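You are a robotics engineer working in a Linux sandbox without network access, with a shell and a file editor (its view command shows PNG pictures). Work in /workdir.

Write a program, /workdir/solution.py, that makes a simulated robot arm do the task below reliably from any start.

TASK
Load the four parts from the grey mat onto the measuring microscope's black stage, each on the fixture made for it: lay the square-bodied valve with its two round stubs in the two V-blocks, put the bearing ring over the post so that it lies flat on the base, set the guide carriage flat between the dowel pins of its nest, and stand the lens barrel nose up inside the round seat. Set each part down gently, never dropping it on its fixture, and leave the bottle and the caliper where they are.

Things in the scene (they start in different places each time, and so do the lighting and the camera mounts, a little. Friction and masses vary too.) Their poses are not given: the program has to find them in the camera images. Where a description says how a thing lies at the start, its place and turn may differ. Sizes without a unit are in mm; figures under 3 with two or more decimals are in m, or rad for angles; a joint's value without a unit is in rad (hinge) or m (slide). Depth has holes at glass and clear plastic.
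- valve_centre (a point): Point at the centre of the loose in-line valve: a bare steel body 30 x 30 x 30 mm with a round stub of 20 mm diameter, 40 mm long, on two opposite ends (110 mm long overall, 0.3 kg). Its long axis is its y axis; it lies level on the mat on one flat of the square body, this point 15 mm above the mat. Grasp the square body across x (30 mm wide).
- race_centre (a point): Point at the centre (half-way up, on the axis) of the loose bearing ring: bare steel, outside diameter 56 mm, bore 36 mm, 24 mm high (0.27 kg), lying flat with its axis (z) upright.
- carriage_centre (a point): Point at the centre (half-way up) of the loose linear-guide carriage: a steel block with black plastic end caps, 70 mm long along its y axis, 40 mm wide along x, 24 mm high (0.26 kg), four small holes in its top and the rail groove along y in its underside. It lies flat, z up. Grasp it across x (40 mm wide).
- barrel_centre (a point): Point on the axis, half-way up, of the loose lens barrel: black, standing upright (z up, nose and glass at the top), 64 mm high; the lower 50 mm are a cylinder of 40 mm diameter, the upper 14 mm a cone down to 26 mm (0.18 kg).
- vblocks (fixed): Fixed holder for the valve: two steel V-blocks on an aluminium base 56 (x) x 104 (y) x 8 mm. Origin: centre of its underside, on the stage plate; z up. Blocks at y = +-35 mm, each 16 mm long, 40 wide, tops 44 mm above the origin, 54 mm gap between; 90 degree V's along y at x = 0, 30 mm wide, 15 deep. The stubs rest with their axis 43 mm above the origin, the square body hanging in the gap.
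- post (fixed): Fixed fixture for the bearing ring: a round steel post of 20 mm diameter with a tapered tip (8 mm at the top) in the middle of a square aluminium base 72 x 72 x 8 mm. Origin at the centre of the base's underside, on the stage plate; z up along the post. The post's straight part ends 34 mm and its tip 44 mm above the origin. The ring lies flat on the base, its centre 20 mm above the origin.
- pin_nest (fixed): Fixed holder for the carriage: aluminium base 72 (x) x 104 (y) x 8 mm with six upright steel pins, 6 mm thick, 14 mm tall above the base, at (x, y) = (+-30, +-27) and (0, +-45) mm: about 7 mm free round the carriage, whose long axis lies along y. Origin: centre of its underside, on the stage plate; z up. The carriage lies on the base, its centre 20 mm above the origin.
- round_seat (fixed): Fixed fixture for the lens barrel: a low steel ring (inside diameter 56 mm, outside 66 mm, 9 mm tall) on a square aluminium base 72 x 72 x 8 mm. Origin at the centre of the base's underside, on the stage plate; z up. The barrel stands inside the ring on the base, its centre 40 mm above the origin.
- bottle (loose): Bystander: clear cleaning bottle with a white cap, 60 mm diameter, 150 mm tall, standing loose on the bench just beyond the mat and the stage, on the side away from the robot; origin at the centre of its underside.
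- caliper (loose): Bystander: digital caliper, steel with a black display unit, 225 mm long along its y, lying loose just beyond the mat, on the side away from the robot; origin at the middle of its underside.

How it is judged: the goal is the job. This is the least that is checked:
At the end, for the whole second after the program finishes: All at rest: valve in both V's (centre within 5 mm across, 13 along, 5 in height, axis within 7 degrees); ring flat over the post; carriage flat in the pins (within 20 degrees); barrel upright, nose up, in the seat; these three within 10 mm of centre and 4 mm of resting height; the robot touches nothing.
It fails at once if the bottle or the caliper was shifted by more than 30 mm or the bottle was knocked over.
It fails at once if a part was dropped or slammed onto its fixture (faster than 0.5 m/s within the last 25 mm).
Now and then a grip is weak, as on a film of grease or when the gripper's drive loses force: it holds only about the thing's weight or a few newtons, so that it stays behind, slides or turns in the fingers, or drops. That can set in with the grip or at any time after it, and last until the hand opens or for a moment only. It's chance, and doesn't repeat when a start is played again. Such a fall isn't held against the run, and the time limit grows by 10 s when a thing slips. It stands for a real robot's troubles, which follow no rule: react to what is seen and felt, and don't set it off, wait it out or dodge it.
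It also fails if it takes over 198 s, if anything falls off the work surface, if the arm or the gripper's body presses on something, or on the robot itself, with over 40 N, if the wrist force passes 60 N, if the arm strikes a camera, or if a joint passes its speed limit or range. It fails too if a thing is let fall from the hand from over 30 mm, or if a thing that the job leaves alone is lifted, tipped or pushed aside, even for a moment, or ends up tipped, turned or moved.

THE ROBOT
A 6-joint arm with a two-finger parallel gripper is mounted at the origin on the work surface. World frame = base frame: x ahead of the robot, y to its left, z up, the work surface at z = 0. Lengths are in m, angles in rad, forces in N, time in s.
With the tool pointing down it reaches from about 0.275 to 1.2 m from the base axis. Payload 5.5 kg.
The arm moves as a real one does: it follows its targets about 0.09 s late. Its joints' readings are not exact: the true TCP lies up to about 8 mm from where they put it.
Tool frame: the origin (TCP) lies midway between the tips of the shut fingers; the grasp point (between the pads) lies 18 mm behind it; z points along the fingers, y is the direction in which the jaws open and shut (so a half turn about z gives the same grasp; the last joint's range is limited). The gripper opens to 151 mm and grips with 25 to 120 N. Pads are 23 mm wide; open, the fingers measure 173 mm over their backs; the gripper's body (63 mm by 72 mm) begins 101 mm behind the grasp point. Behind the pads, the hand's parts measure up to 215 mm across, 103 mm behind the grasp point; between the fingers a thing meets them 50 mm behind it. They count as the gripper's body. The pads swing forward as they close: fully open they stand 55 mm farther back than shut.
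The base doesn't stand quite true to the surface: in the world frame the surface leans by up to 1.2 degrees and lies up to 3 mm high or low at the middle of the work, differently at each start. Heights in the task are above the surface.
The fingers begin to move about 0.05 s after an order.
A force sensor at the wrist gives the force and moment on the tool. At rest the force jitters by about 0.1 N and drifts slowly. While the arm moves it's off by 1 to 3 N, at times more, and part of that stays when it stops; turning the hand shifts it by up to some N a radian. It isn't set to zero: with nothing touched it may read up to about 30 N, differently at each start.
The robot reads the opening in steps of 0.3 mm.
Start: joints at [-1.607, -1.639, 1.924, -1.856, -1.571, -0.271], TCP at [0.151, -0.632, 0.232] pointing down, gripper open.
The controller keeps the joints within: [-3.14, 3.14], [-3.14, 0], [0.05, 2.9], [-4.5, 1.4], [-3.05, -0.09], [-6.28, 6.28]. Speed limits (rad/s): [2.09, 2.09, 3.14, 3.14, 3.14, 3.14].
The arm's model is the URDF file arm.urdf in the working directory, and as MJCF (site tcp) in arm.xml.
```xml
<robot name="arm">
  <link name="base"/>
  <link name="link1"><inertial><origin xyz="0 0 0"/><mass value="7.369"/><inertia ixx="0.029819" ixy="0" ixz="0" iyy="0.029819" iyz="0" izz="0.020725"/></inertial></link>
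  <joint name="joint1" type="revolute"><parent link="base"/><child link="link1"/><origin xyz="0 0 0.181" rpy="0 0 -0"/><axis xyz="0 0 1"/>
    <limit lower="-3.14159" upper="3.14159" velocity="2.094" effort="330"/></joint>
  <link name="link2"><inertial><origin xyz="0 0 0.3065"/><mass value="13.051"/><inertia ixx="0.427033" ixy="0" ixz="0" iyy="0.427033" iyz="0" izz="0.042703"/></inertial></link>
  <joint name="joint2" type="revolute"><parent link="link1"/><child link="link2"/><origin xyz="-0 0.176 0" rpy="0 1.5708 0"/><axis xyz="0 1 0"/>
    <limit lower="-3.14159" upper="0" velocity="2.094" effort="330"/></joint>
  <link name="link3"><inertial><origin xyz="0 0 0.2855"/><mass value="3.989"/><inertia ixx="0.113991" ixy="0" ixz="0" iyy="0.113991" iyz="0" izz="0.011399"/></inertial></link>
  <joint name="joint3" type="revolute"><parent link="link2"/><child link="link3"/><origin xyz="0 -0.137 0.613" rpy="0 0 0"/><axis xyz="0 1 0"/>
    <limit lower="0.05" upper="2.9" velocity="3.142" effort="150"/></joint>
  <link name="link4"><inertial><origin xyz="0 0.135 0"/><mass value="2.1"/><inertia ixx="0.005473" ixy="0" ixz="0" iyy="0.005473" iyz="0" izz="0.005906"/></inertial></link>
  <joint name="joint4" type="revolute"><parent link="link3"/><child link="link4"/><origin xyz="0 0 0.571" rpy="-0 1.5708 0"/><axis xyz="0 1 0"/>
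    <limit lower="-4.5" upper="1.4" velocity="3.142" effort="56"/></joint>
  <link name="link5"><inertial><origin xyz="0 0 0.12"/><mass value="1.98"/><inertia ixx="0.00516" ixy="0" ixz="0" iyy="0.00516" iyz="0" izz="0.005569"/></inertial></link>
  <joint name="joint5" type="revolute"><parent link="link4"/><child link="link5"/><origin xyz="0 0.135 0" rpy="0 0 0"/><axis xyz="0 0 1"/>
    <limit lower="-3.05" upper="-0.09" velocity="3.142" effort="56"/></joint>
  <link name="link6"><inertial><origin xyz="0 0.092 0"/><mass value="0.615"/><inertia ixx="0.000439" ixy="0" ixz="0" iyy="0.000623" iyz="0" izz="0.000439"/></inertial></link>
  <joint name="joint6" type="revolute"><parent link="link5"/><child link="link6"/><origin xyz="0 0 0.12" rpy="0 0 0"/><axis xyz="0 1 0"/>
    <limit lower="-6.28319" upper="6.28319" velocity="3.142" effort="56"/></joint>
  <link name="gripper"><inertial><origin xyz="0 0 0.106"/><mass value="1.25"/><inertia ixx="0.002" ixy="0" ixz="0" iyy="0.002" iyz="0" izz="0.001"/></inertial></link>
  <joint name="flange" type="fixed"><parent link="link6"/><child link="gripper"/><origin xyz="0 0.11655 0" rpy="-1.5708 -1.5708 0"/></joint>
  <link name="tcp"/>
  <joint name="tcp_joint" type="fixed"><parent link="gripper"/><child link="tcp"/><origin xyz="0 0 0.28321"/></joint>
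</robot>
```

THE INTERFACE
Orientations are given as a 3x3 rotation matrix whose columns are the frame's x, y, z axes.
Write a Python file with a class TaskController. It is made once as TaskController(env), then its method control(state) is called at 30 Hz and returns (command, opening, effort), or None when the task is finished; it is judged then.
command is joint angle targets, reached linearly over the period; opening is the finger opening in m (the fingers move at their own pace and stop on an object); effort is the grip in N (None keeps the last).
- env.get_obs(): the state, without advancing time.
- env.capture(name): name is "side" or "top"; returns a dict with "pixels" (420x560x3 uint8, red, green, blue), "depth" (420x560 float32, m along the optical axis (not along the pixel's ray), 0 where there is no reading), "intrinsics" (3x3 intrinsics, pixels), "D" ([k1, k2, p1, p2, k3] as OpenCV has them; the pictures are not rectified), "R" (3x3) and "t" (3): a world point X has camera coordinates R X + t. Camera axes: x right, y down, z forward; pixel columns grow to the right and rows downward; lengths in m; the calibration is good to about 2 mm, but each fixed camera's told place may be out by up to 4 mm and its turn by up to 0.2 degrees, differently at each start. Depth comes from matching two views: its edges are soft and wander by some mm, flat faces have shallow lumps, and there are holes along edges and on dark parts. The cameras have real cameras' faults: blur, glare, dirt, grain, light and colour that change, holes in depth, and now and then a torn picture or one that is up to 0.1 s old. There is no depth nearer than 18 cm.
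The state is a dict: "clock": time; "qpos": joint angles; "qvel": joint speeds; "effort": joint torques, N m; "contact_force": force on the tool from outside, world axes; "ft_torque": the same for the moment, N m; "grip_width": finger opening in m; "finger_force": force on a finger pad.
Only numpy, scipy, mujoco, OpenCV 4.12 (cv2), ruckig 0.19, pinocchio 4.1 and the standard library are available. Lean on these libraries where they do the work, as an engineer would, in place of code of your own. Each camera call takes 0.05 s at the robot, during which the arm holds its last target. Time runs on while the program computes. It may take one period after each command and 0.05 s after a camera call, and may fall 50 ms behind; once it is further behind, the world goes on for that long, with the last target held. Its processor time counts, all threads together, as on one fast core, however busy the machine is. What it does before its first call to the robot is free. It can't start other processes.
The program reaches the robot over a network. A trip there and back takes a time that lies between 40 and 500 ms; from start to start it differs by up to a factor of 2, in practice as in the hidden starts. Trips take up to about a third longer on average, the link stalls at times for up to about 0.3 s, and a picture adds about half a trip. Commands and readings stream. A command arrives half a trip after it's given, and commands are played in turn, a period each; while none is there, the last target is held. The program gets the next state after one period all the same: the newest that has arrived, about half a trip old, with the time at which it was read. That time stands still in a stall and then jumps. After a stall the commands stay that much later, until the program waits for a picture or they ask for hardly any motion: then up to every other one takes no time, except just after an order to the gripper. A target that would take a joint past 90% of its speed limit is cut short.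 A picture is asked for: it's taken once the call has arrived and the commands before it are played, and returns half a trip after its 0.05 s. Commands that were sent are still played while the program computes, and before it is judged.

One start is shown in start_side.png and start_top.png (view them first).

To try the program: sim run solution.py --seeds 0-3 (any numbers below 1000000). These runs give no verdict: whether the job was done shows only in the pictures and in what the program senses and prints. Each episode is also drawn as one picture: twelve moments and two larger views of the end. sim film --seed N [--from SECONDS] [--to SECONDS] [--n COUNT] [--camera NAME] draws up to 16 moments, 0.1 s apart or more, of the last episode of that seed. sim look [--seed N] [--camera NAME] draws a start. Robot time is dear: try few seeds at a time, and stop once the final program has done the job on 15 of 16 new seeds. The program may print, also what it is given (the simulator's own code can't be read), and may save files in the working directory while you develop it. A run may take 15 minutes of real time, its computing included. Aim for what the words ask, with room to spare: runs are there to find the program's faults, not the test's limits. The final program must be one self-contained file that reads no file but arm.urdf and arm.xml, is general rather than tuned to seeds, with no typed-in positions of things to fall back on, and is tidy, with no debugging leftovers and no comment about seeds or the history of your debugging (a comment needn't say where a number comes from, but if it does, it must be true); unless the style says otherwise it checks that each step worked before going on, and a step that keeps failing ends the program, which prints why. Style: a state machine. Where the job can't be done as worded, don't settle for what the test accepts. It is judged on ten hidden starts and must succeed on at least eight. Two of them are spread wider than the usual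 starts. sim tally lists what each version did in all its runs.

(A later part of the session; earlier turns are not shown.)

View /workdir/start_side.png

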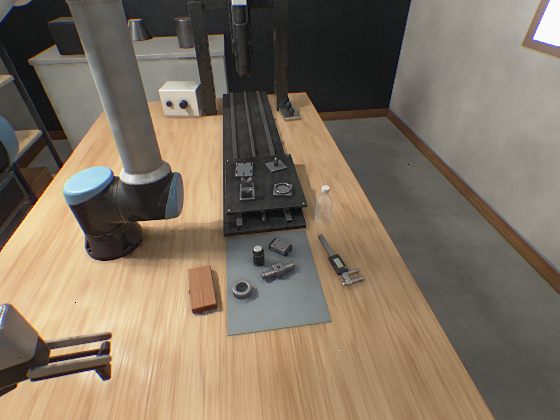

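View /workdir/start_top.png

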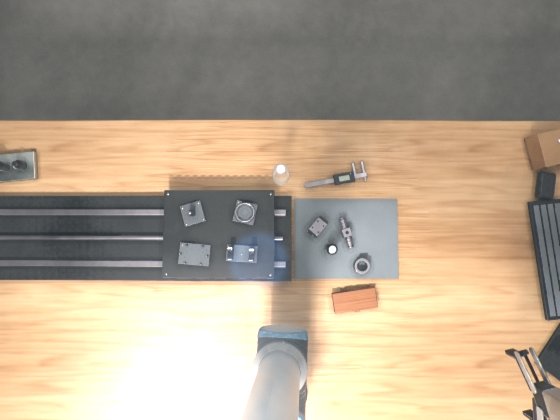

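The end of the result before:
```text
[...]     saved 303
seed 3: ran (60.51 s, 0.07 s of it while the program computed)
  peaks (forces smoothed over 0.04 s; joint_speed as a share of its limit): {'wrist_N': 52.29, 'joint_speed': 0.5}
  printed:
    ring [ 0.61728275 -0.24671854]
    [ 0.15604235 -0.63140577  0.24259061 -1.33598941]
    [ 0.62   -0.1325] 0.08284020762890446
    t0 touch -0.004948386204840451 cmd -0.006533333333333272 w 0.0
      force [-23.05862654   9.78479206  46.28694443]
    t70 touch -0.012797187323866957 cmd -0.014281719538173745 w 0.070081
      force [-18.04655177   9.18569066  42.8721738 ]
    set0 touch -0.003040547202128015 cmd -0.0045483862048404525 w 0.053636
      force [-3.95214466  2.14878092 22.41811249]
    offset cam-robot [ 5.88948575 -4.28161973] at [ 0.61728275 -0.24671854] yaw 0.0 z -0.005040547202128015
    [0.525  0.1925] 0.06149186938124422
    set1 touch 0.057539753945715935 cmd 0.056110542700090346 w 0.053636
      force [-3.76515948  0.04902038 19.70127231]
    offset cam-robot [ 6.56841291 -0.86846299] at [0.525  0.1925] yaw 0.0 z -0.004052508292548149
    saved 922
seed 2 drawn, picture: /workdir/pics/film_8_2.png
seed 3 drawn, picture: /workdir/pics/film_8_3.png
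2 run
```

```bash
cd /workdir; cat > dev/l1.py <<'E'
import pickle,numpy as np,cv2
np.set_printoptions(precision=2,suppress=True,linewidth=200)
log,pics=pickle.load(open('data/exp1_303.pkl','rb'))
def show(tag,a=0,b=None,st=1):
    L=[l for l in log if l['tag']==tag]; f0=L[min(17,len(L)-1)]['contact_force']; t0=L[min(17,len(L)-1)]['ft_torque']
    print(tag,len(L))
    for l in L[a:b:st]: print('%.3f cz %.2f mz %.2f w %.1f/%.1f ff %.1f'%(l['clock'],l['p'][2]*1e3,l['m'][2]*1e3,l['w']*1e3,l['grip_width']*1e3,l['finger_force']),l['contact_force']-f0,(l['ft_torque']-t0))
show('t0',-36,-4); show('pinch0',20); show('pinch1',20,None,2); show('eff',0,None,3); show('lift',0,None,3); show('set0',-36,-4); show('rel',0,32,2); show('fast',0,36,1)
ims=[]
for tag,p,w,t,s in pics: ims.append(np.hstack([t['pixels'],s['pixels']])[...,::-1])
cv2.imwrite('pics/a.png',np.vstack(ims))
E
python3 dev/l1.py
```

View /workdir/pics/a.png

```text
t0 203
14.367 cz -4.00 mz -1.90 w 0.0/-0.0 ff 0.0 [ 0.46  0.33 -0.22] [-0.   -0.01 -0.01]
14.400 cz -4.13 mz -2.04 w 0.0/-0.0 ff 0.0 [ 0.45  0.07 -0.22] [-0.01 -0.    0.  ]
14.467 cz -4.27 mz -2.37 w 0.0/0.0 ff 0.0 [0.13 0.32 0.  ] [ 0.   -0.   -0.01]
14.508 cz -4.40 mz -2.47 w 0.0/0.0 ff 0.0 [ 0.3   0.22 -0.16] [ 0.   -0.   -0.01]
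14.542 cz -4.53 mz -2.60 w 0.0/-0.0 ff 0.0 [-0.08  0.21 -0.13] [-0.   -0.   -0.01]
14.575 cz -4.67 mz -2.77 w 0.0/-0.0 ff 0.0 [0.22 0.29 0.1 ] [-0.    0.01 -0.01]
14.575 cz -4.80 mz -2.77 w 0.0/-0.0 ff 0.0 [0.22 0.29 0.1 ] [-0.    0.01 -0.01]
14.608 cz -4.93 mz -2.87 w 0.0/0.0 ff 0.0 [0.44 0.37 0.07] [-0.01  0.01 -0.01]
14.642 cz -5.07 mz -3.04 w 0.0/-0.0 ff 0.0 [0.28 0.68 0.11] [ 0. -0. -0.]
14.683 cz -5.20 mz -3.18 w 0.0/0.0 ff 0.0 [0.46 0.24 0.  ] [-0.   -0.   -0.01]
14.717 cz -5.33 mz -3.30 w 0.0/0.0 ff 0.0 [ 0.68  0.33 -0.13] [ 0.   -0.01 -0.01]
14.775 cz -5.47 mz -3.57 w 0.0/-0.0 ff 0.0 [0.21 0.29 0.2 ] [-0. -0. -0.]
14.808 cz -5.60 mz -3.73 w 0.0/-0.0 ff 0.0 [ 0.33  0.32 -0.24] [-0.   -0.01 -0.01]
14.817 cz -5.73 mz -3.71 w 0.0/0.0 ff 0.0 [ 0.13  0.21 -0.17] [ 0.   -0.   -0.01]
14.842 cz -5.87 mz -3.89 w 0.0/0.0 ff 0.0 [ 0.23  0.13 -0.26] [-0.    0.   -0.01]
14.875 cz -6.00 mz -3.98 w 0.0/-0.0 ff 0.0 [ 0.27  0.28 -0.14] [ 0.   -0.   -0.01]
14.933 cz -6.13 mz -4.16 w 0.0/0.0 ff 0.0 [ 0.3   0.36 -0.36] [ 0.  0. -0.]
14.967 cz -6.27 mz -4.33 w 0.0/0.0 ff 1.4 [-0.54  0.44  2.44] [0.12 0.22 0.01]
15.008 cz -6.27 mz -4.41 w 0.0/0.0 ff 3.7 [-2.32  2.12  7.53] [0.78 1.04 0.02]
15.042 cz -6.27 mz -4.45 w 0.0/0.0 ff 5.4 [-3.85  2.87 10.9 ] [1.15 1.6  0.02]
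15.083 cz -6.27 mz -4.48 w 0.0/0.0 ff 7.5 [-6.14  4.05 15.03] [1.61 2.43 0.03]
15.117 cz -6.27 mz -4.52 w 0.0/0.0 ff 9.2 [-7.73  5.02 18.44] [1.98 3.06 0.05]
15.150 cz -6.27 mz -4.54 w 0.0/0.0 ff 10.8 [-9.21  5.88 21.94] [2.32 3.67 0.06]
15.150 cz -6.27 mz -4.54 w 0.0/0.0 ff 10.8 [-9.21  5.88 21.94] [2.32 3.67 0.06]
15.183 cz -6.27 mz -4.60 w 0.0/0.0 ff 12.5 [-10.66   6.79  24.91] [2.69 4.31 0.07]
15.217 cz -6.27 mz -4.57 w 0.0/0.0 ff 14.2 [-12.25   7.39  28.36] [3.06 4.93 0.08]
15.267 cz -6.27 mz -4.59 w 0.0/0.0 ff 16.7 [-14.74   8.78  33.39] [3.6  5.88 0.09]
15.300 cz -6.27 mz -4.64 w 0.0/0.0 ff 18.4 [-16.26   9.82  36.8 ] [3.96 6.5  0.1 ]
15.342 cz -6.27 mz -4.62 w 0.0/0.0 ff 20.5 [-18.27  10.81  41.04] [4.42 7.29 0.12]
15.375 cz -6.27 mz -4.71 w 0.0/0.0 ff 22.1 [-20.01  11.86  44.3 ] [4.79 7.93 0.12]
15.408 cz -6.27 mz -4.74 w 0.0/0.0 ff 23.6 [-21.24  12.37  47.39] [5.11 8.48 0.13]
15.442 cz -6.27 mz -4.74 w 0.0/0.0 ff 23.9 [-21.57  12.74  48.01] [5.19 8.66 0.13]
pinch0 95
23.600 cz -3.41 mz -3.38 w 83.0/85.0 ff 0.0 [-0.09 -0.02 -0.21] [-0. -0.  0.]
23.633 cz -3.41 mz -3.45 w 82.3/85.0 ff 0.0 [ 0.12 -0.15 -0.14] [-0.   -0.    0.01]
23.675 cz -3.41 mz -3.42 w 81.7/85.0 ff 0.0 [ 0.32  0.22 -0.09] [ 0.01  0.   -0.  ]
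23.708 cz -3.41 mz -3.41 w 81.0/85.0 ff 0.0 [-0.04 -0.05 -0.4 ] [-0.  0.  0.]
23.742 cz -3.41 mz -3.45 w 80.3/85.0 ff 0.0 [ 0.13  0.16 -0.18] [ 0.    0.01 -0.  ]
23.775 cz -3.41 mz -3.40 w 79.7/85.0 ff 0.0 [ 0.4  0.1 -0.2] [ 0.  0. -0.]
23.808 cz -3.41 mz -3.40 w 79.0/85.0 ff 0.0 [-0.07 -0.08 -0.14] [-0.   -0.    0.01]
23.825 cz -3.41 mz -3.41 w 78.3/85.0 ff 0.0 [ 0.12 -0.   -0.41] [0. 0. 0.]
23.850 cz -3.41 mz -3.36 w 77.7/85.0 ff 0.0 [ 0.19 -0.24 -0.33] [0.   0.   0.01]
23.883 cz -3.41 mz -3.40 w 77.0/84.8 ff 0.0 [ 0.36 -0.03 -0.2 ] [0. 0. 0.]
23.942 cz -3.41 mz -3.36 w 76.3/83.7 ff 0.0 [ 0.14 -0.32 -0.2 ] [ 0.  0. -0.]
23.975 cz -3.41 mz -3.40 w 75.7/83.0 ff 0.0 [ 0.17 -0.09 -0.28] [-0.  0.  0.]
24.008 cz -3.41 mz -3.45 w 75.0/82.5 ff 0.0 [ 0.17  0.05 -0.33] [-0. -0.  0.]
24.042 cz -3.41 mz -3.43 w 74.3/81.7 ff 0.0 [-0.01 -0.05 -0.25] [0. 0. 0.]
24.075 cz -3.41 mz -3.41 w 73.7/81.0 ff 0.0 [ 0.25 -0.07 -0.18] [ 0.  0. -0.]
24.117 cz -3.41 mz -3.37 w 73.0/80.2 ff 0.0 [ 0.31 -0.04 -0.31] [ 0. -0.  0.]
24.150 cz -3.41 mz -3.41 w 72.3/79.7 ff 0.0 [ 0.23  0.01 -0.24] [0.01 0.01 0.01]
24.158 cz -3.41 mz -3.39 w 71.7/79.7 ff 0.0 [ 0.16  0.11 -0.06] [0. 0. 0.]
24.192 cz -3.41 mz -3.42 w 71.0/79.4 ff 0.0 [ 0.33 -0.1  -0.21] [ 0. -0. -0.]
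24.225 cz -3.41 mz -3.44 w 70.3/78.7 ff 0.0 [ 0.2  -0.09 -0.22] [-0.  0.  0.]
24.242 cz -3.41 mz -3.45 w 69.7/78.4 ff 0.0 [ 0.21  0.11 -0.25] [0.01 0.01 0.  ]
24.308 cz -3.41 mz -3.41 w 69.0/77.2 ff 0.0 [ 0.18 -0.12 -0.49] [-0.    0.01  0.  ]
24.350 cz -3.41 mz -3.38 w 68.3/76.4 ff 0.0 [ 0.12 -0.2  -0.01] [ 0.   -0.    0.01]
24.383 cz -3.41 mz -3.39 w 67.7/75.6 ff 0.0 [ 0.21  0.02 -0.11] [-0.  0.  0.]
24.408 cz -3.41 mz -3.38 w 67.0/75.1 ff 0.0 [ 0.21 -0.05 -0.1 ] [ 0.01  0.01 -0.  ]
24.442 cz -3.41 mz -3.44 w 66.3/74.6 ff 0.0 [ 0.35 -0.1  -0.26] [-0.01 -0.01  0.  ]
24.475 cz -3.41 mz -3.43 w 65.7/73.9 ff 0.0 [ 0.21 -0.01 -0.17] [ 0.01  0.   -0.  ]
24.483 cz -3.41 mz -3.40 w 65.0/73.9 ff 0.0 [ 0.05  0.07 -0.06] [ 0.   -0.    0.01]
24.500 cz -3.41 mz -3.40 w 64.3/73.4 ff 0.0 [ 0.26 -0.16 -0.23] [-0. -0.  0.]
24.533 cz -3.41 mz -3.39 w 63.7/72.9 ff 0.0 [ 0.2  -0.   -0.14] [0. 0. 0.]
24.592 cz -3.41 mz -3.47 w 63.0/71.9 ff 0.0 [ 0.33 -0.15 -0.06] [-0.  0. -0.]
24.625 cz -3.41 mz -3.40 w 62.3/71.1 ff 0.0 [ 0.36  0.03 -0.  ] [-0.  0.  0.]
24.675 cz -3.41 mz -3.36 w 61.7/69.8 ff 0.0 [ 0.26 -0.08 -0.03] [0.01 0.   0.  ]
24.708 cz -3.41 mz -3.39 w 61.0/69.3 ff 0.0 [-0.08 -0.07 -0.03] [ 0. -0. -0.]
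24.733 cz -3.41 mz -3.44 w 60.3/68.8 ff 0.0 [ 0.22 -0.15 -0.43] [ 0.01 -0.    0.  ]
24.767 cz -3.41 mz -3.42 w 59.7/68.1 ff 0.0 [ 0.16 -0.03 -0.23] [ 0.01 -0.    0.  ]
24.800 cz -3.41 mz -3.44 w 59.0/67.3 ff 0.4 [0.03 0.31 0.48] [0.03 0.23 0.  ]
24.842 cz -3.41 mz -3.36 w 58.3/66.5 ff 0.2 [-0.36 -0.14  0.28] [-0.05  0.2  -0.  ]
24.875 cz -3.41 mz -3.41 w 57.7/66.0 ff 0.3 [-0.27 -0.27  0.54] [-0.06  0.24 -0.  ]
24.892 cz -3.41 mz -3.44 w 57.0/65.8 ff 0.1 [ 0.56 -0.31 -0.13] [-0.01  0.02  0.01]
24.892 cz -3.41 mz -3.44 w 56.3/65.8 ff 0.1 [ 0.56 -0.31 -0.13] [-0.01  0.02  0.01]
24.917 cz -3.41 mz -3.38 w 55.7/65.0 ff 0.0 [ 0.2  -0.22 -0.33] [-0.02  0.05  0.  ]
24.950 cz -3.41 mz -3.38 w 55.0/64.5 ff 0.0 [0.29 0.05 0.09] [-0.02  0.06  0.  ]
25.042 cz -3.41 mz -3.38 w 54.3/62.5 ff 0.2 [-0.28 -0.    0.35] [-0.05  0.21  0.  ]
25.058 cz -3.41 mz -3.37 w 53.7/62.5 ff 0.1 [ 0.38 -0.13 -0.04] [-0.    0.02  0.  ]
25.058 cz -3.41 mz -3.37 w 53.0/62.5 ff 0.1 [ 0.38 -0.13 -0.04] [-0.    0.02  0.  ]
25.058 cz -3.41 mz -3.37 w 52.3/62.5 ff 0.1 [ 0.38 -0.13 -0.04] [-0.    0.02  0.  ]
25.058 cz -3.41 mz -3.37 w 51.7/62.5 ff 0.1 [ 0.38 -0.13 -0.04] [-0.    0.02  0.  ]
25.183 cz -3.41 mz -3.36 w 51.0/59.7 ff 0.0 [ 0.31 -0.07 -0.26] [-0.02  0.05  0.  ]
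25.217 cz -3.41 mz -3.41 w 50.3/59.2 ff 0.0 [ 0.24 -0.04 -0.26] [-0.01  0.05  0.  ]
25.250 cz -3.41 mz -3.40 w 49.7/58.4 ff 0.0 [ 0.03 -0.22 -0.47] [-0.01  0.04  0.01]
25.283 cz -3.41 mz -3.38 w 0.0/57.7 ff 0.0 [ 0.05 -0.25 -0.14] [-0.02  0.05  0.  ]
25.333 cz -3.41 mz -3.40 w 0.0/56.9 ff 0.2 [ 0.2  -0.26  0.12] [-0.02  0.14  0.  ]
25.367 cz -3.41 mz -3.45 w 0.0/56.9 ff 0.3 [-0.31 -0.09  0.27] [-0.03  0.22  0.01]
25.408 cz -3.41 mz -3.47 w 0.0/56.4 ff 0.1 [ 0.16  0.1  -0.26] [-0.01  0.03  0.01]
25.442 cz -3.41 mz -3.37 w 0.0/55.7 ff 0.1 [ 0.4   0.13 -0.17] [-0.    0.02 -0.  ]
25.483 cz -3.41 mz -3.39 w 0.0/54.6 ff 1.1 [-1.89 -0.23  1.17] [-0.05  0.73  0.01]
25.517 cz -3.41 mz -3.35 w 0.0/54.4 ff 10.7 [-1.43  1.53  7.89] [0.64 0.78 0.  ]
25.550 cz -3.41 mz -3.20 w 0.0/53.9 ff 21.1 [-1.64  1.5   9.79] [0.67 0.79 0.01]
25.558 cz -3.41 mz -3.21 w 0.0/53.9 ff 23.6 [-1.86  1.4   7.94] [0.7  0.95 0.  ]
25.592 cz -3.41 mz -3.12 w 0.0/53.6 ff 25.5 [-0.66  0.52  4.23] [0.29 0.45 0.  ]
25.625 cz -3.41 mz -3.09 w 0.0/53.6 ff 25.5 [-0.52  0.59  4.12] [0.27 0.43 0.  ]
25.675 cz -3.41 mz -3.11 w 0.0/53.6 ff 25.5 [-0.33  0.43  4.22] [ 0.25  0.44 -0.01]
25.708 cz -3.41 mz -3.12 w 0.0/53.6 ff 25.5 [-0.48  0.49  4.29] [0.26 0.43 0.  ]
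25.733 cz -3.41 mz -3.14 w 0.0/53.6 ff 25.5 [-0.45  0.62  4.12] [0.25 0.42 0.  ]
25.767 cz -3.41 mz -3.10 w 0.0/53.6 ff 25.5 [-0.38  0.52  4.13] [0.25 0.43 0.01]
25.792 cz -3.41 mz -3.12 w 0.0/53.6 ff 25.5 [-0.66  0.49  4.27] [ 0.25  0.43 -0.  ]
25.817 cz -3.41 mz -3.13 w 0.0/53.6 ff 25.5 [-0.34  0.46  3.9 ] [0.25 0.43 0.  ]
25.850 cz -3.41 mz -3.16 w 0.0/53.6 ff 25.5 [-0.44  0.53  4.36] [ 0.25  0.43 -0.  ]
25.892 cz -3.41 mz -3.08 w 0.0/53.6 ff 25.5 [-0.35  0.7   4.17] [ 0.26  0.43 -0.  ]
25.925 cz -3.41 mz -3.11 w 0.0/53.6 ff 25.5 [-0.25  0.52  4.47] [0.25 0.43 0.01]
25.975 cz -3.41 mz -3.14 w 0.0/53.6 ff 25.5 [-0.47  0.23  4.25] [0.25 0.43 0.  ]
26.008 cz -3.41 mz -3.14 w 0.0/53.6 ff 25.5 [-0.49  0.54  3.94] [ 0.25  0.43 -0.01]
26.042 cz -3.41 mz -3.16 w 0.0/53.6 ff 25.5 [-0.48  0.48  4.15] [0.26 0.43 0.  ]
26.067 cz -3.41 mz -3.11 w 0.0/53.6 ff 25.5 [-0.3   0.58  4.25] [0.25 0.43 0.  ]
pinch1 95
30.633 cz -3.41 mz -3.42 w 83.0/85.0 ff 0.0 [0. 0. 0.] [0. 0. 0.]
30.633 cz -3.41 mz -3.42 w 81.7/85.0 ff 0.0 [0. 0. 0.] [0. 0. 0.]
30.917 cz -3.41 mz -3.41 w 80.3/85.0 ff 0.0 [ 0.49 -0.04 -0.09] [ 0.01 -0.   -0.  ]
30.983 cz -3.41 mz -3.44 w 79.0/85.0 ff 0.0 [ 0.25 -0.08  0.18] [ 0. -0. -0.]
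31.042 cz -3.41 mz -3.37 w 77.7/85.0 ff 0.0 [0.17 0.   0.02] [ 0. -0. -0.]
31.108 cz -3.41 mz -3.41 w 76.3/85.0 ff 0.0 [ 0.52 -0.1   0.07] [-0.01  0.   -0.  ]
31.158 cz -3.41 mz -3.42 w 75.0/85.0 ff 0.0 [0.41 0.12 0.09] [ 0.  0. -0.]
31.242 cz -3.41 mz -3.46 w 73.7/83.7 ff 0.0 [ 0.4  -0.1   0.32] [0. 0. 0.]
31.292 cz -3.41 mz -3.44 w 72.3/82.5 ff 0.0 [ 0.29 -0.12  0.2 ] [-0.  0. -0.]
31.358 cz -3.41 mz -3.40 w 71.0/81.2 ff 0.0 [ 0.45 -0.2   0.07] [ 0.01  0.   -0.  ]
31.433 cz -3.41 mz -3.40 w 69.7/79.7 ff 0.0 [0.35 0.02 0.13] [ 0.01  0.   -0.  ]
31.500 cz -3.41 mz -3.41 w 68.3/78.4 ff 0.0 [ 0.26 -0.08  0.03] [-0.  0.  0.]
31.567 cz -3.41 mz -3.45 w 67.0/77.2 ff 0.0 [0.33 0.05 0.16] [0.01 0.   0.  ]
31.608 cz -3.41 mz -3.39 w 65.7/76.4 ff 0.0 [ 0.38 -0.06 -0.09] [-0.    0.01  0.  ]
31.658 cz -3.41 mz -3.40 w 64.3/75.1 ff 0.0 [ 0.48 -0.08  0.31] [ 0.01 -0.   -0.  ]
31.767 cz -3.41 mz -3.41 w 63.0/73.1 ff 0.0 [ 0.46 -0.02  0.11] [ 0.    0.   -0.01]
31.842 cz -3.41 mz -3.38 w 61.7/71.9 ff 0.0 [ 0.29 -0.1  -0.13] [ 0. -0.  0.]
31.875 cz -3.41 mz -3.41 w 60.3/71.1 ff 0.0 [ 0.25 -0.09 -0.1 ] [ 0. -0. -0.]
31.958 cz -3.41 mz -3.42 w 59.0/69.3 ff 0.0 [ 0.48  0.19 -0.12] [-0.  0.  0.]
32.042 cz -3.41 mz -3.43 w 57.7/67.8 ff 0.0 [0.38 0.   0.17] [0. 0. 0.]
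32.100 cz -3.41 mz -3.43 w 56.3/66.5 ff 0.0 [ 0.3   0.02 -0.08] [ 0. -0.  0.]
32.133 cz -3.41 mz -3.42 w 55.0/65.8 ff 0.0 [ 0.38 -0.11  0.08] [ 0. -0.  0.]
32.242 cz -3.41 mz -3.45 w 53.7/63.8 ff 0.1 [ 0.4  -0.11  0.13] [ 0.03 -0.01 -0.  ]
32.292 cz -3.41 mz -3.39 w 52.3/62.5 ff 0.4 [0.51 0.72 0.71] [ 0.32 -0.01  0.01]
32.350 cz -3.41 mz -3.38 w 51.0/61.5 ff 0.7 [0.17 1.14 1.61] [0.56 0.02 0.  ]
32.417 cz -3.41 mz -3.35 w 49.7/60.2 ff 0.7 [0.43 1.2  1.52] [0.56 0.01 0.01]
32.475 cz -3.41 mz -3.39 w 0.0/58.9 ff 0.1 [0.47 0.15 0.34] [ 0.03 -0.    0.  ]
32.542 cz -3.41 mz -3.40 w 0.0/57.7 ff 0.1 [0.33 0.15 0.21] [ 0.04 -0.   -0.  ]
32.633 cz -3.41 mz -3.22 w 0.0/56.2 ff 14.9 [-0.76  0.67  5.83] [0.48 0.37 0.01]
32.708 cz -3.41 mz -3.05 w 0.0/55.7 ff 25.2 [-0.66  0.92  5.82] [0.51 0.37 0.01]
32.758 cz -3.41 mz -3.08 w 0.0/55.7 ff 25.2 [-0.73  0.96  5.77] [0.52 0.36 0.02]
32.825 cz -3.41 mz -3.03 w 0.0/55.7 ff 25.2 [-0.62  0.78  5.55] [0.51 0.35 0.02]
32.908 cz -3.41 mz -3.06 w 0.0/55.7 ff 25.2 [-0.77  0.88  5.66] [0.51 0.35 0.02]
32.975 cz -3.41 mz -3.07 w 0.0/55.7 ff 25.2 [-0.84  1.11  5.59] [0.51 0.35 0.02]
33.033 cz -3.41 mz -3.06 w 0.0/55.7 ff 25.2 [-0.65  1.    5.57] [0.51 0.34 0.01]
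33.108 cz -3.41 mz -3.07 w 0.0/55.7 ff 25.2 [-0.62  1.08  6.  ] [0.51 0.35 0.02]
33.175 cz -3.41 mz -3.03 w 0.0/55.7 ff 25.2 [-0.74  0.94  5.64] [0.51 0.34 0.02]
33.242 cz -3.41 mz -3.13 w 0.0/55.7 ff 25.2 [-0.58  1.06  5.7 ] [0.51 0.35 0.02]
eff 21
33.275 cz -3.41 mz -3.10 w 0.0/55.7 ff 25.2 [-0.13  0.25 -4.24] [-0.03  0.06 -0.01]
33.375 cz -3.41 mz -3.04 w 0.0/55.7 ff 25.2 [-0.28  0.24 -4.08] [-0.03  0.07 -0.01]
33.458 cz -3.41 mz -3.08 w 0.0/55.7 ff 25.2 [-0.24  0.44 -3.94] [-0.03  0.07 -0.01]
33.575 cz -3.41 mz -3.06 w 0.0/55.7 ff 25.2 [-0.42  0.4  -4.04] [-0.03  0.07 -0.01]
33.675 cz -3.41 mz -2.67 w 0.0/53.9 ff 63.0 [ 0.05 -0.1  -0.15] [ 0.   -0.   -0.01]
33.750 cz -3.41 mz -2.66 w 0.0/53.9 ff 63.0 [0.17 0.08 0.05] [ 0.  0. -0.]
33.858 cz -3.41 mz -2.63 w 0.0/53.9 ff 63.0 [-0.06  0.06  0.28] [-0.  0.  0.]
lift 57
33.958 cz -3.37 mz -2.64 w 0.0/53.9 ff 63.0 [-1.07  0.4  13.85] [0.5  0.22 0.02]
34.058 cz -1.05 mz -2.68 w 0.0/53.9 ff 63.0 [-0.88  0.45 13.89] [0.5  0.23 0.02]
34.150 cz 6.11 mz -2.70 w 0.0/53.9 ff 63.0 [-1.03  0.51 13.9 ] [0.5  0.22 0.02]
34.275 cz 13.25 mz -2.67 w 0.0/53.9 ff 63.0 [-1.02  0.64 13.73] [0.5  0.22 0.02]
34.350 cz 15.56 mz -2.67 w 0.0/53.9 ff 63.0 [-0.8   0.48 13.6 ] [0.45 0.15 0.02]
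34.458 cz 15.59 mz -2.18 w 0.0/53.9 ff 63.4 [-0.05 -0.43  0.26] [-0.01 -0.02  0.  ]
34.542 cz 15.59 mz 1.06 w 0.0/53.9 ff 63.4 [-0.34  0.64  0.46] [-0.02 -0.02 -0.  ]
34.667 cz 15.59 mz 10.21 w 0.0/53.9 ff 63.4 [0.13 0.1  1.73] [-0.03 -0.05 -0.  ]
34.750 cz 15.59 mz 13.99 w 0.0/53.9 ff 63.4 [ 0.21 -0.35  2.37] [-0.08 -0.1  -0.  ]
34.850 cz 15.59 mz 15.16 w 0.0/53.9 ff 63.4 [-0.11 -0.29  1.87] [-0.03 -0.04  0.01]
34.967 cz 15.59 mz 15.41 w 0.0/53.9 ff 63.4 [-0.2  -0.15  1.45] [-0.03 -0.05  0.  ]
35.067 cz 15.59 mz 15.36 w 0.0/53.9 ff 63.4 [-0.11 -0.19  1.44] [-0.03 -0.05  0.  ]
35.158 cz 15.59 mz 15.41 w 0.0/53.9 ff 63.4 [-0.24 -0.33  1.4 ] [-0.03 -0.05 -0.01]
35.275 cz 15.59 mz 15.39 w 0.0/53.9 ff 63.4 [-0.08 -0.16  1.35] [-0.03 -0.05  0.  ]
35.367 cz 15.59 mz 15.36 w 0.0/53.9 ff 63.4 [-0.19 -0.31  1.43] [-0.03 -0.05 -0.  ]
36.442 cz 15.29 mz 15.37 w 0.0/53.9 ff 63.4 [-0.25 -0.31  1.44] [-0.04 -0.06  0.  ]
36.542 cz 11.42 mz 15.40 w 0.0/53.9 ff 63.4 [-0.25 -0.32  1.59] [-0.04 -0.05 -0.  ]
36.658 cz 5.04 mz 15.34 w 0.0/53.9 ff 63.4 [-0.13 -0.11  1.37] [-0.03 -0.05  0.  ]
36.708 cz 1.75 mz 15.35 w 0.0/53.9 ff 63.4 [-0.27 -0.37  1.52] [-0.04 -0.05 -0.  ]
set0 81
38.350 cz -2.14 mz -0.09 w 0.0/53.9 ff 63.4 [0.06 0.04 0.07] [ 0. -0. -0.]
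38.383 cz -2.28 mz -0.21 w 0.0/53.9 ff 63.4 [0.01 0.11 0.3 ] [ 0. -0. -0.]
38.417 cz -2.41 mz -0.37 w 0.0/53.9 ff 63.4 [ 0.14 -0.13 -0.16] [ 0.   -0.01 -0.01]
38.450 cz -2.54 mz -0.50 w 0.0/53.9 ff 63.4 [ 0.06 -0.21 -0.13] [-0.01 -0.   -0.  ]
38.483 cz -2.68 mz -0.62 w 0.0/53.9 ff 63.4 [ 0.06  0.11 -0.43] [ 0.01  0.   -0.01]
38.492 cz -2.81 mz -0.67 w 0.0/53.9 ff 63.4 [-0.06 -0.45 -0.21] [-0.   -0.   -0.01]
38.508 cz -2.94 mz -0.73 w 0.0/53.9 ff 63.4 [ 0.14 -0.08 -0.31] [-0.    0.   -0.01]
38.542 cz -3.08 mz -0.87 w 0.0/53.9 ff 63.4 [ 0.06  0.16 -0.18] [-0.   -0.01 -0.  ]
38.617 cz -3.21 mz -1.16 w 0.0/53.9 ff 63.4 [ 0.29 -0.08 -0.06] [ 0. -0.  0.]
38.650 cz -3.34 mz -1.30 w 0.0/53.9 ff 63.4 [ 0.08  0.23 -0.29] [-0.   -0.01 -0.  ]
38.683 cz -3.48 mz -1.42 w 0.0/53.9 ff 63.4 [-0.19  0.14 -0.2 ] [-0.  0. -0.]
38.717 cz -3.61 mz -1.60 w 0.0/53.9 ff 63.4 [-0.21 -0.11 -0.08] [-0.    0.   -0.01]
38.742 cz -3.74 mz -1.71 w 0.0/53.9 ff 63.4 [-0.06  0.11 -0.07] [ 0.   -0.   -0.01]
38.775 cz -3.88 mz -1.79 w 0.0/53.9 ff 63.4 [0.   0.2  0.05] [-0. -0. -0.]
38.808 cz -4.01 mz -1.96 w 0.0/53.9 ff 63.4 [ 0.28  0.25 -0.21] [-0.    0.   -0.01]
38.850 cz -4.14 mz -2.10 w 0.0/53.9 ff 63.4 [ 0.02  0.03 -0.26] [-0.01 -0.   -0.  ]
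38.883 cz -4.28 mz -2.19 w 0.0/53.9 ff 63.4 [-0.22  0.21  0.12] [-0.   -0.01  0.  ]
38.917 cz -4.41 mz -2.35 w 0.0/53.9 ff 63.4 [0.1  0.15 0.12] [-0.01 -0.   -0.  ]
38.950 cz -4.41 mz -2.47 w 0.0/53.9 ff 63.8 [-0.72  0.53  3.74] [0.3  0.27 0.01]
38.983 cz -4.41 mz -2.51 w 0.0/53.9 ff 63.8 [-0.67  0.63  4.83] [0.34 0.27 0.02]
39.017 cz -4.41 mz -2.54 w 0.0/53.9 ff 64.0 [-0.96  0.85  6.52] [0.45 0.36 0.01]
39.050 cz -4.41 mz -2.56 w 0.0/53.9 ff 64.1 [-1.16  0.96  8.07] [0.55 0.44 0.02]
39.075 cz -4.41 mz -2.57 w 0.0/53.9 ff 64.2 [-1.58  1.2   9.21] [0.63 0.49 0.01]
39.108 cz -4.41 mz -2.62 w 0.0/53.9 ff 64.4 [-1.52  1.37 10.67] [0.75 0.57 0.03]
39.142 cz -4.41 mz -2.61 w 0.0/53.9 ff 64.5 [-1.91  1.76 12.27] [0.85 0.66 0.02]
39.175 cz -4.41 mz -2.68 w 0.0/53.9 ff 64.7 [-2.44  1.79 13.94] [0.94 0.73 0.02]
39.208 cz -4.41 mz -2.70 w 0.0/53.9 ff 64.8 [-2.6   2.01 15.57] [1.04 0.82 0.03]
39.250 cz -4.41 mz -2.70 w 0.0/53.9 ff 65.0 [-2.72  2.14 17.55] [1.17 0.91 0.03]
39.283 cz -4.41 mz -2.77 w 0.0/53.9 ff 65.1 [-3.07  2.38 18.7 ] [1.28 1.   0.04]
39.317 cz -4.41 mz -2.72 w 0.0/53.9 ff 65.2 [-3.25  2.6  20.52] [1.38 1.07 0.04]
39.350 cz -4.41 mz -2.70 w 0.0/53.9 ff 65.4 [-3.16  2.64 22.17] [1.49 1.16 0.04]
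39.383 cz -4.41 mz -2.75 w 0.0/53.9 ff 65.5 [-3.51  2.77 23.86] [1.57 1.23 0.04]
rel 245
39.550 cz -4.41 mz -2.84 w 80.0/53.9 ff 65.7 [-3.5   3.37 23.4 ] [1.74 1.34 0.06]
39.608 cz -4.41 mz -2.82 w 80.0/53.9 ff 65.7 [-3.54  3.39 23.35] [1.74 1.34 0.06]
39.683 cz -4.41 mz -2.80 w 80.0/53.9 ff 65.7 [-3.69  3.38 23.2 ] [1.73 1.33 0.06]
39.733 cz -4.41 mz -2.83 w 80.0/53.9 ff 65.7 [-3.76  3.29 23.4 ] [1.73 1.33 0.06]
39.800 cz -4.41 mz -2.85 w 80.0/53.9 ff 65.7 [-3.69  3.22 23.1 ] [1.73 1.33 0.06]
39.858 cz -4.41 mz -2.81 w 80.0/53.9 ff 65.7 [-3.87  3.33 23.19] [1.73 1.32 0.05]
39.950 cz -4.41 mz -3.86 w 80.0/62.7 ff 0.0 [-0.25  0.67 -0.31] [ 0.05  0.05 -0.  ]
40.017 cz -4.41 mz -4.34 w 80.0/73.4 ff 0.0 [-0.06  0.22  0.26] [ 0.01  0.01 -0.  ]
40.083 cz -4.41 mz -4.40 w 80.0/79.9 ff 0.0 [-0.11  0.14 -0.14] [-0.01 -0.   -0.  ]
40.150 cz -4.41 mz -4.41 w 80.0/79.9 ff 0.0 [ 0.07 -0.1  -0.17] [-0.   -0.01 -0.  ]
40.208 cz -4.41 mz -4.38 w 80.0/79.9 ff 0.0 [ 0.12 -0.08 -0.34] [-0.01 -0.01 -0.  ]
40.275 cz -4.41 mz -4.39 w 80.0/79.9 ff 0.0 [-0.15  0.03 -0.18] [-0.01 -0.   -0.  ]
40.333 cz -4.41 mz -4.43 w 80.0/79.9 ff 0.0 [ 0.1   0.   -0.18] [-0.  0. -0.]
40.383 cz -4.41 mz -4.40 w 80.0/79.9 ff 0.0 [ 0.09  0.11 -0.14] [-0.01 -0.    0.  ]
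40.483 cz -4.41 mz -4.36 w 80.0/79.9 ff 0.0 [-0.21 -0.04  0.02] [-0.01 -0.   -0.  ]
40.550 cz -4.37 mz -4.41 w 80.0/79.9 ff 0.0 [ 0.16  0.06 -0.09] [-0.01 -0.01 -0.  ]
fast 36
47.167 cz -3.41 mz 45.22 w 0.0/79.9 ff 0.0 [-0.91  1.51 -9.86] [-0.07 -0.06 -0.01]
47.192 cz -3.41 mz 38.40 w 0.0/79.9 ff 0.0 [ 0.7   0.12 -9.19] [-0.07 -0.05 -0.01]
47.225 cz -3.41 mz 29.89 w 0.0/79.9 ff 0.0 [  0.16   0.81 -10.37] [-0.08 -0.05 -0.01]
47.283 cz -3.41 mz 17.02 w 0.0/79.9 ff 0.0 [ 0.68  0.18 -9.86] [-0.06 -0.04 -0.01]
47.317 cz -3.41 mz 10.99 w 0.0/79.9 ff 0.0 [ 0.84  0.28 -9.67] [-0.06 -0.04 -0.01]
47.333 cz -3.41 mz 8.55 w 0.0/79.9 ff 0.0 [ 0.27 -0.12 -9.92] [-0.07 -0.06 -0.01]
47.342 cz -3.41 mz 7.51 w 0.0/79.9 ff 0.0 [  0.21  -0.62 -10.01] [-0.07 -0.05 -0.01]
47.375 cz -3.41 mz 3.47 w 0.0/79.9 ff 0.0 [-0.24  0.18 -9.62] [-0.07 -0.05 -0.01]
47.408 cz -3.41 mz 0.52 w 0.0/79.9 ff 0.0 [ 0.04 -1.   -9.12] [-0.07 -0.05 -0.  ]
47.475 cz -3.41 mz -2.72 w 0.0/79.9 ff 0.0 [ 0.09  0.31 -8.12] [-0.07 -0.05 -0.01]
47.500 cz -3.41 mz -3.21 w 0.0/79.9 ff 0.0 [ 0.01  0.63 -7.85] [-0.07 -0.05 -0.01]
47.525 cz -3.41 mz -3.43 w 0.0/79.4 ff 0.0 [ 0.03  0.39 -7.74] [-0.07 -0.06 -0.01]
47.558 cz -3.41 mz -3.57 w 0.0/74.9 ff 0.0 [ 0.32  0.2  -7.61] [-0.08 -0.07 -0.01]
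47.600 cz -3.41 mz -3.57 w 0.0/68.3 ff 0.0 [ 0.31  0.1  -7.58] [-0.08 -0.07 -0.01]
47.633 cz -3.41 mz -3.50 w 0.0/63.0 ff 0.0 [ 0.39  0.07 -7.64] [-0.07 -0.07 -0.01]
47.675 cz -3.41 mz -3.45 w 0.0/56.4 ff 9.0 [-1.83  2.79  2.79] [1.47 0.51 0.03]
47.708 cz -3.41 mz -2.77 w 0.0/53.9 ff 63.2 [ 3.08 -1.88 -3.07] [-0.54 -0.62 -0.01]
47.742 cz -3.41 mz -2.72 w 0.0/53.9 ff 63.5 [0. 0. 0.] [0. 0. 0.]
47.758 cz -3.41 mz -2.71 w 0.0/53.9 ff 63.6 [-0.03  0.33  0.61] [ 0.11 -0.04 -0.01]
47.792 cz -3.41 mz -2.72 w 0.0/53.9 ff 63.6 [0.09 0.2  0.47] [ 0.1  -0.03 -0.01]
47.850 cz -3.41 mz -2.71 w 0.0/53.9 ff 63.6 [0.24 0.37 0.6 ] [ 0.09 -0.04 -0.01]
47.883 cz -3.41 mz -2.79 w 0.0/53.9 ff 63.6 [0.19 0.38 0.49] [ 0.09 -0.04 -0.  ]
47.908 cz -3.41 mz -2.78 w 0.0/53.9 ff 63.6 [0.09 0.34 0.42] [ 0.09 -0.04 -0.  ]
47.933 cz -3.41 mz -2.76 w 0.0/53.9 ff 63.6 [-0.07  0.49  0.47] [ 0.09 -0.04 -0.01]
47.967 cz -3.41 mz -2.74 w 0.0/53.9 ff 63.6 [0.33 0.4  0.41] [ 0.08 -0.05 -0.01]
48.017 cz -3.41 mz -2.74 w 0.0/53.9 ff 63.6 [0.13 0.24 0.57] [ 0.09 -0.04 -0.  ]
48.050 cz -3.41 mz -2.73 w 0.0/53.9 ff 63.6 [0.21 0.52 0.57] [ 0.09 -0.05  0.01]
48.067 cz -3.41 mz -2.75 w 0.0/53.9 ff 63.6 [0.17 0.34 0.72] [ 0.09 -0.04 -0.01]
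48.092 cz -3.41 mz -2.73 w 0.0/53.9 ff 63.6 [0.04 0.39 0.55] [ 0.08 -0.05 -0.01]
48.125 cz -3.41 mz -2.75 w 0.0/53.9 ff 63.6 [0.23 0.21 0.51] [ 0.09 -0.04 -0.01]
48.175 cz -3.41 mz -2.77 w 0.0/53.9 ff 63.6 [0.   0.29 0.42] [ 0.09 -0.04 -0.  ]
48.208 cz -3.41 mz -2.75 w 0.0/53.9 ff 63.6 [0.2  0.36 0.39] [ 0.09 -0.05 -0.01]
48.233 cz -3.41 mz -2.74 w 0.0/53.9 ff 63.6 [0.07 0.27 0.46] [ 0.09 -0.05 -0.  ]
48.267 cz -3.41 mz -2.74 w 0.0/53.9 ff 63.6 [0.2  0.25 0.41] [ 0.09 -0.04 -0.  ]
48.300 cz -3.41 mz -2.70 w 0.0/53.9 ff 63.6 [0.17 0.29 0.46] [ 0.09 -0.05 -0.  ]
48.317 cz -3.41 mz -2.69 w 0.0/53.9 ff 63.6 [0.14 0.4  0.38] [ 0.09 -0.04 -0.  ]
```

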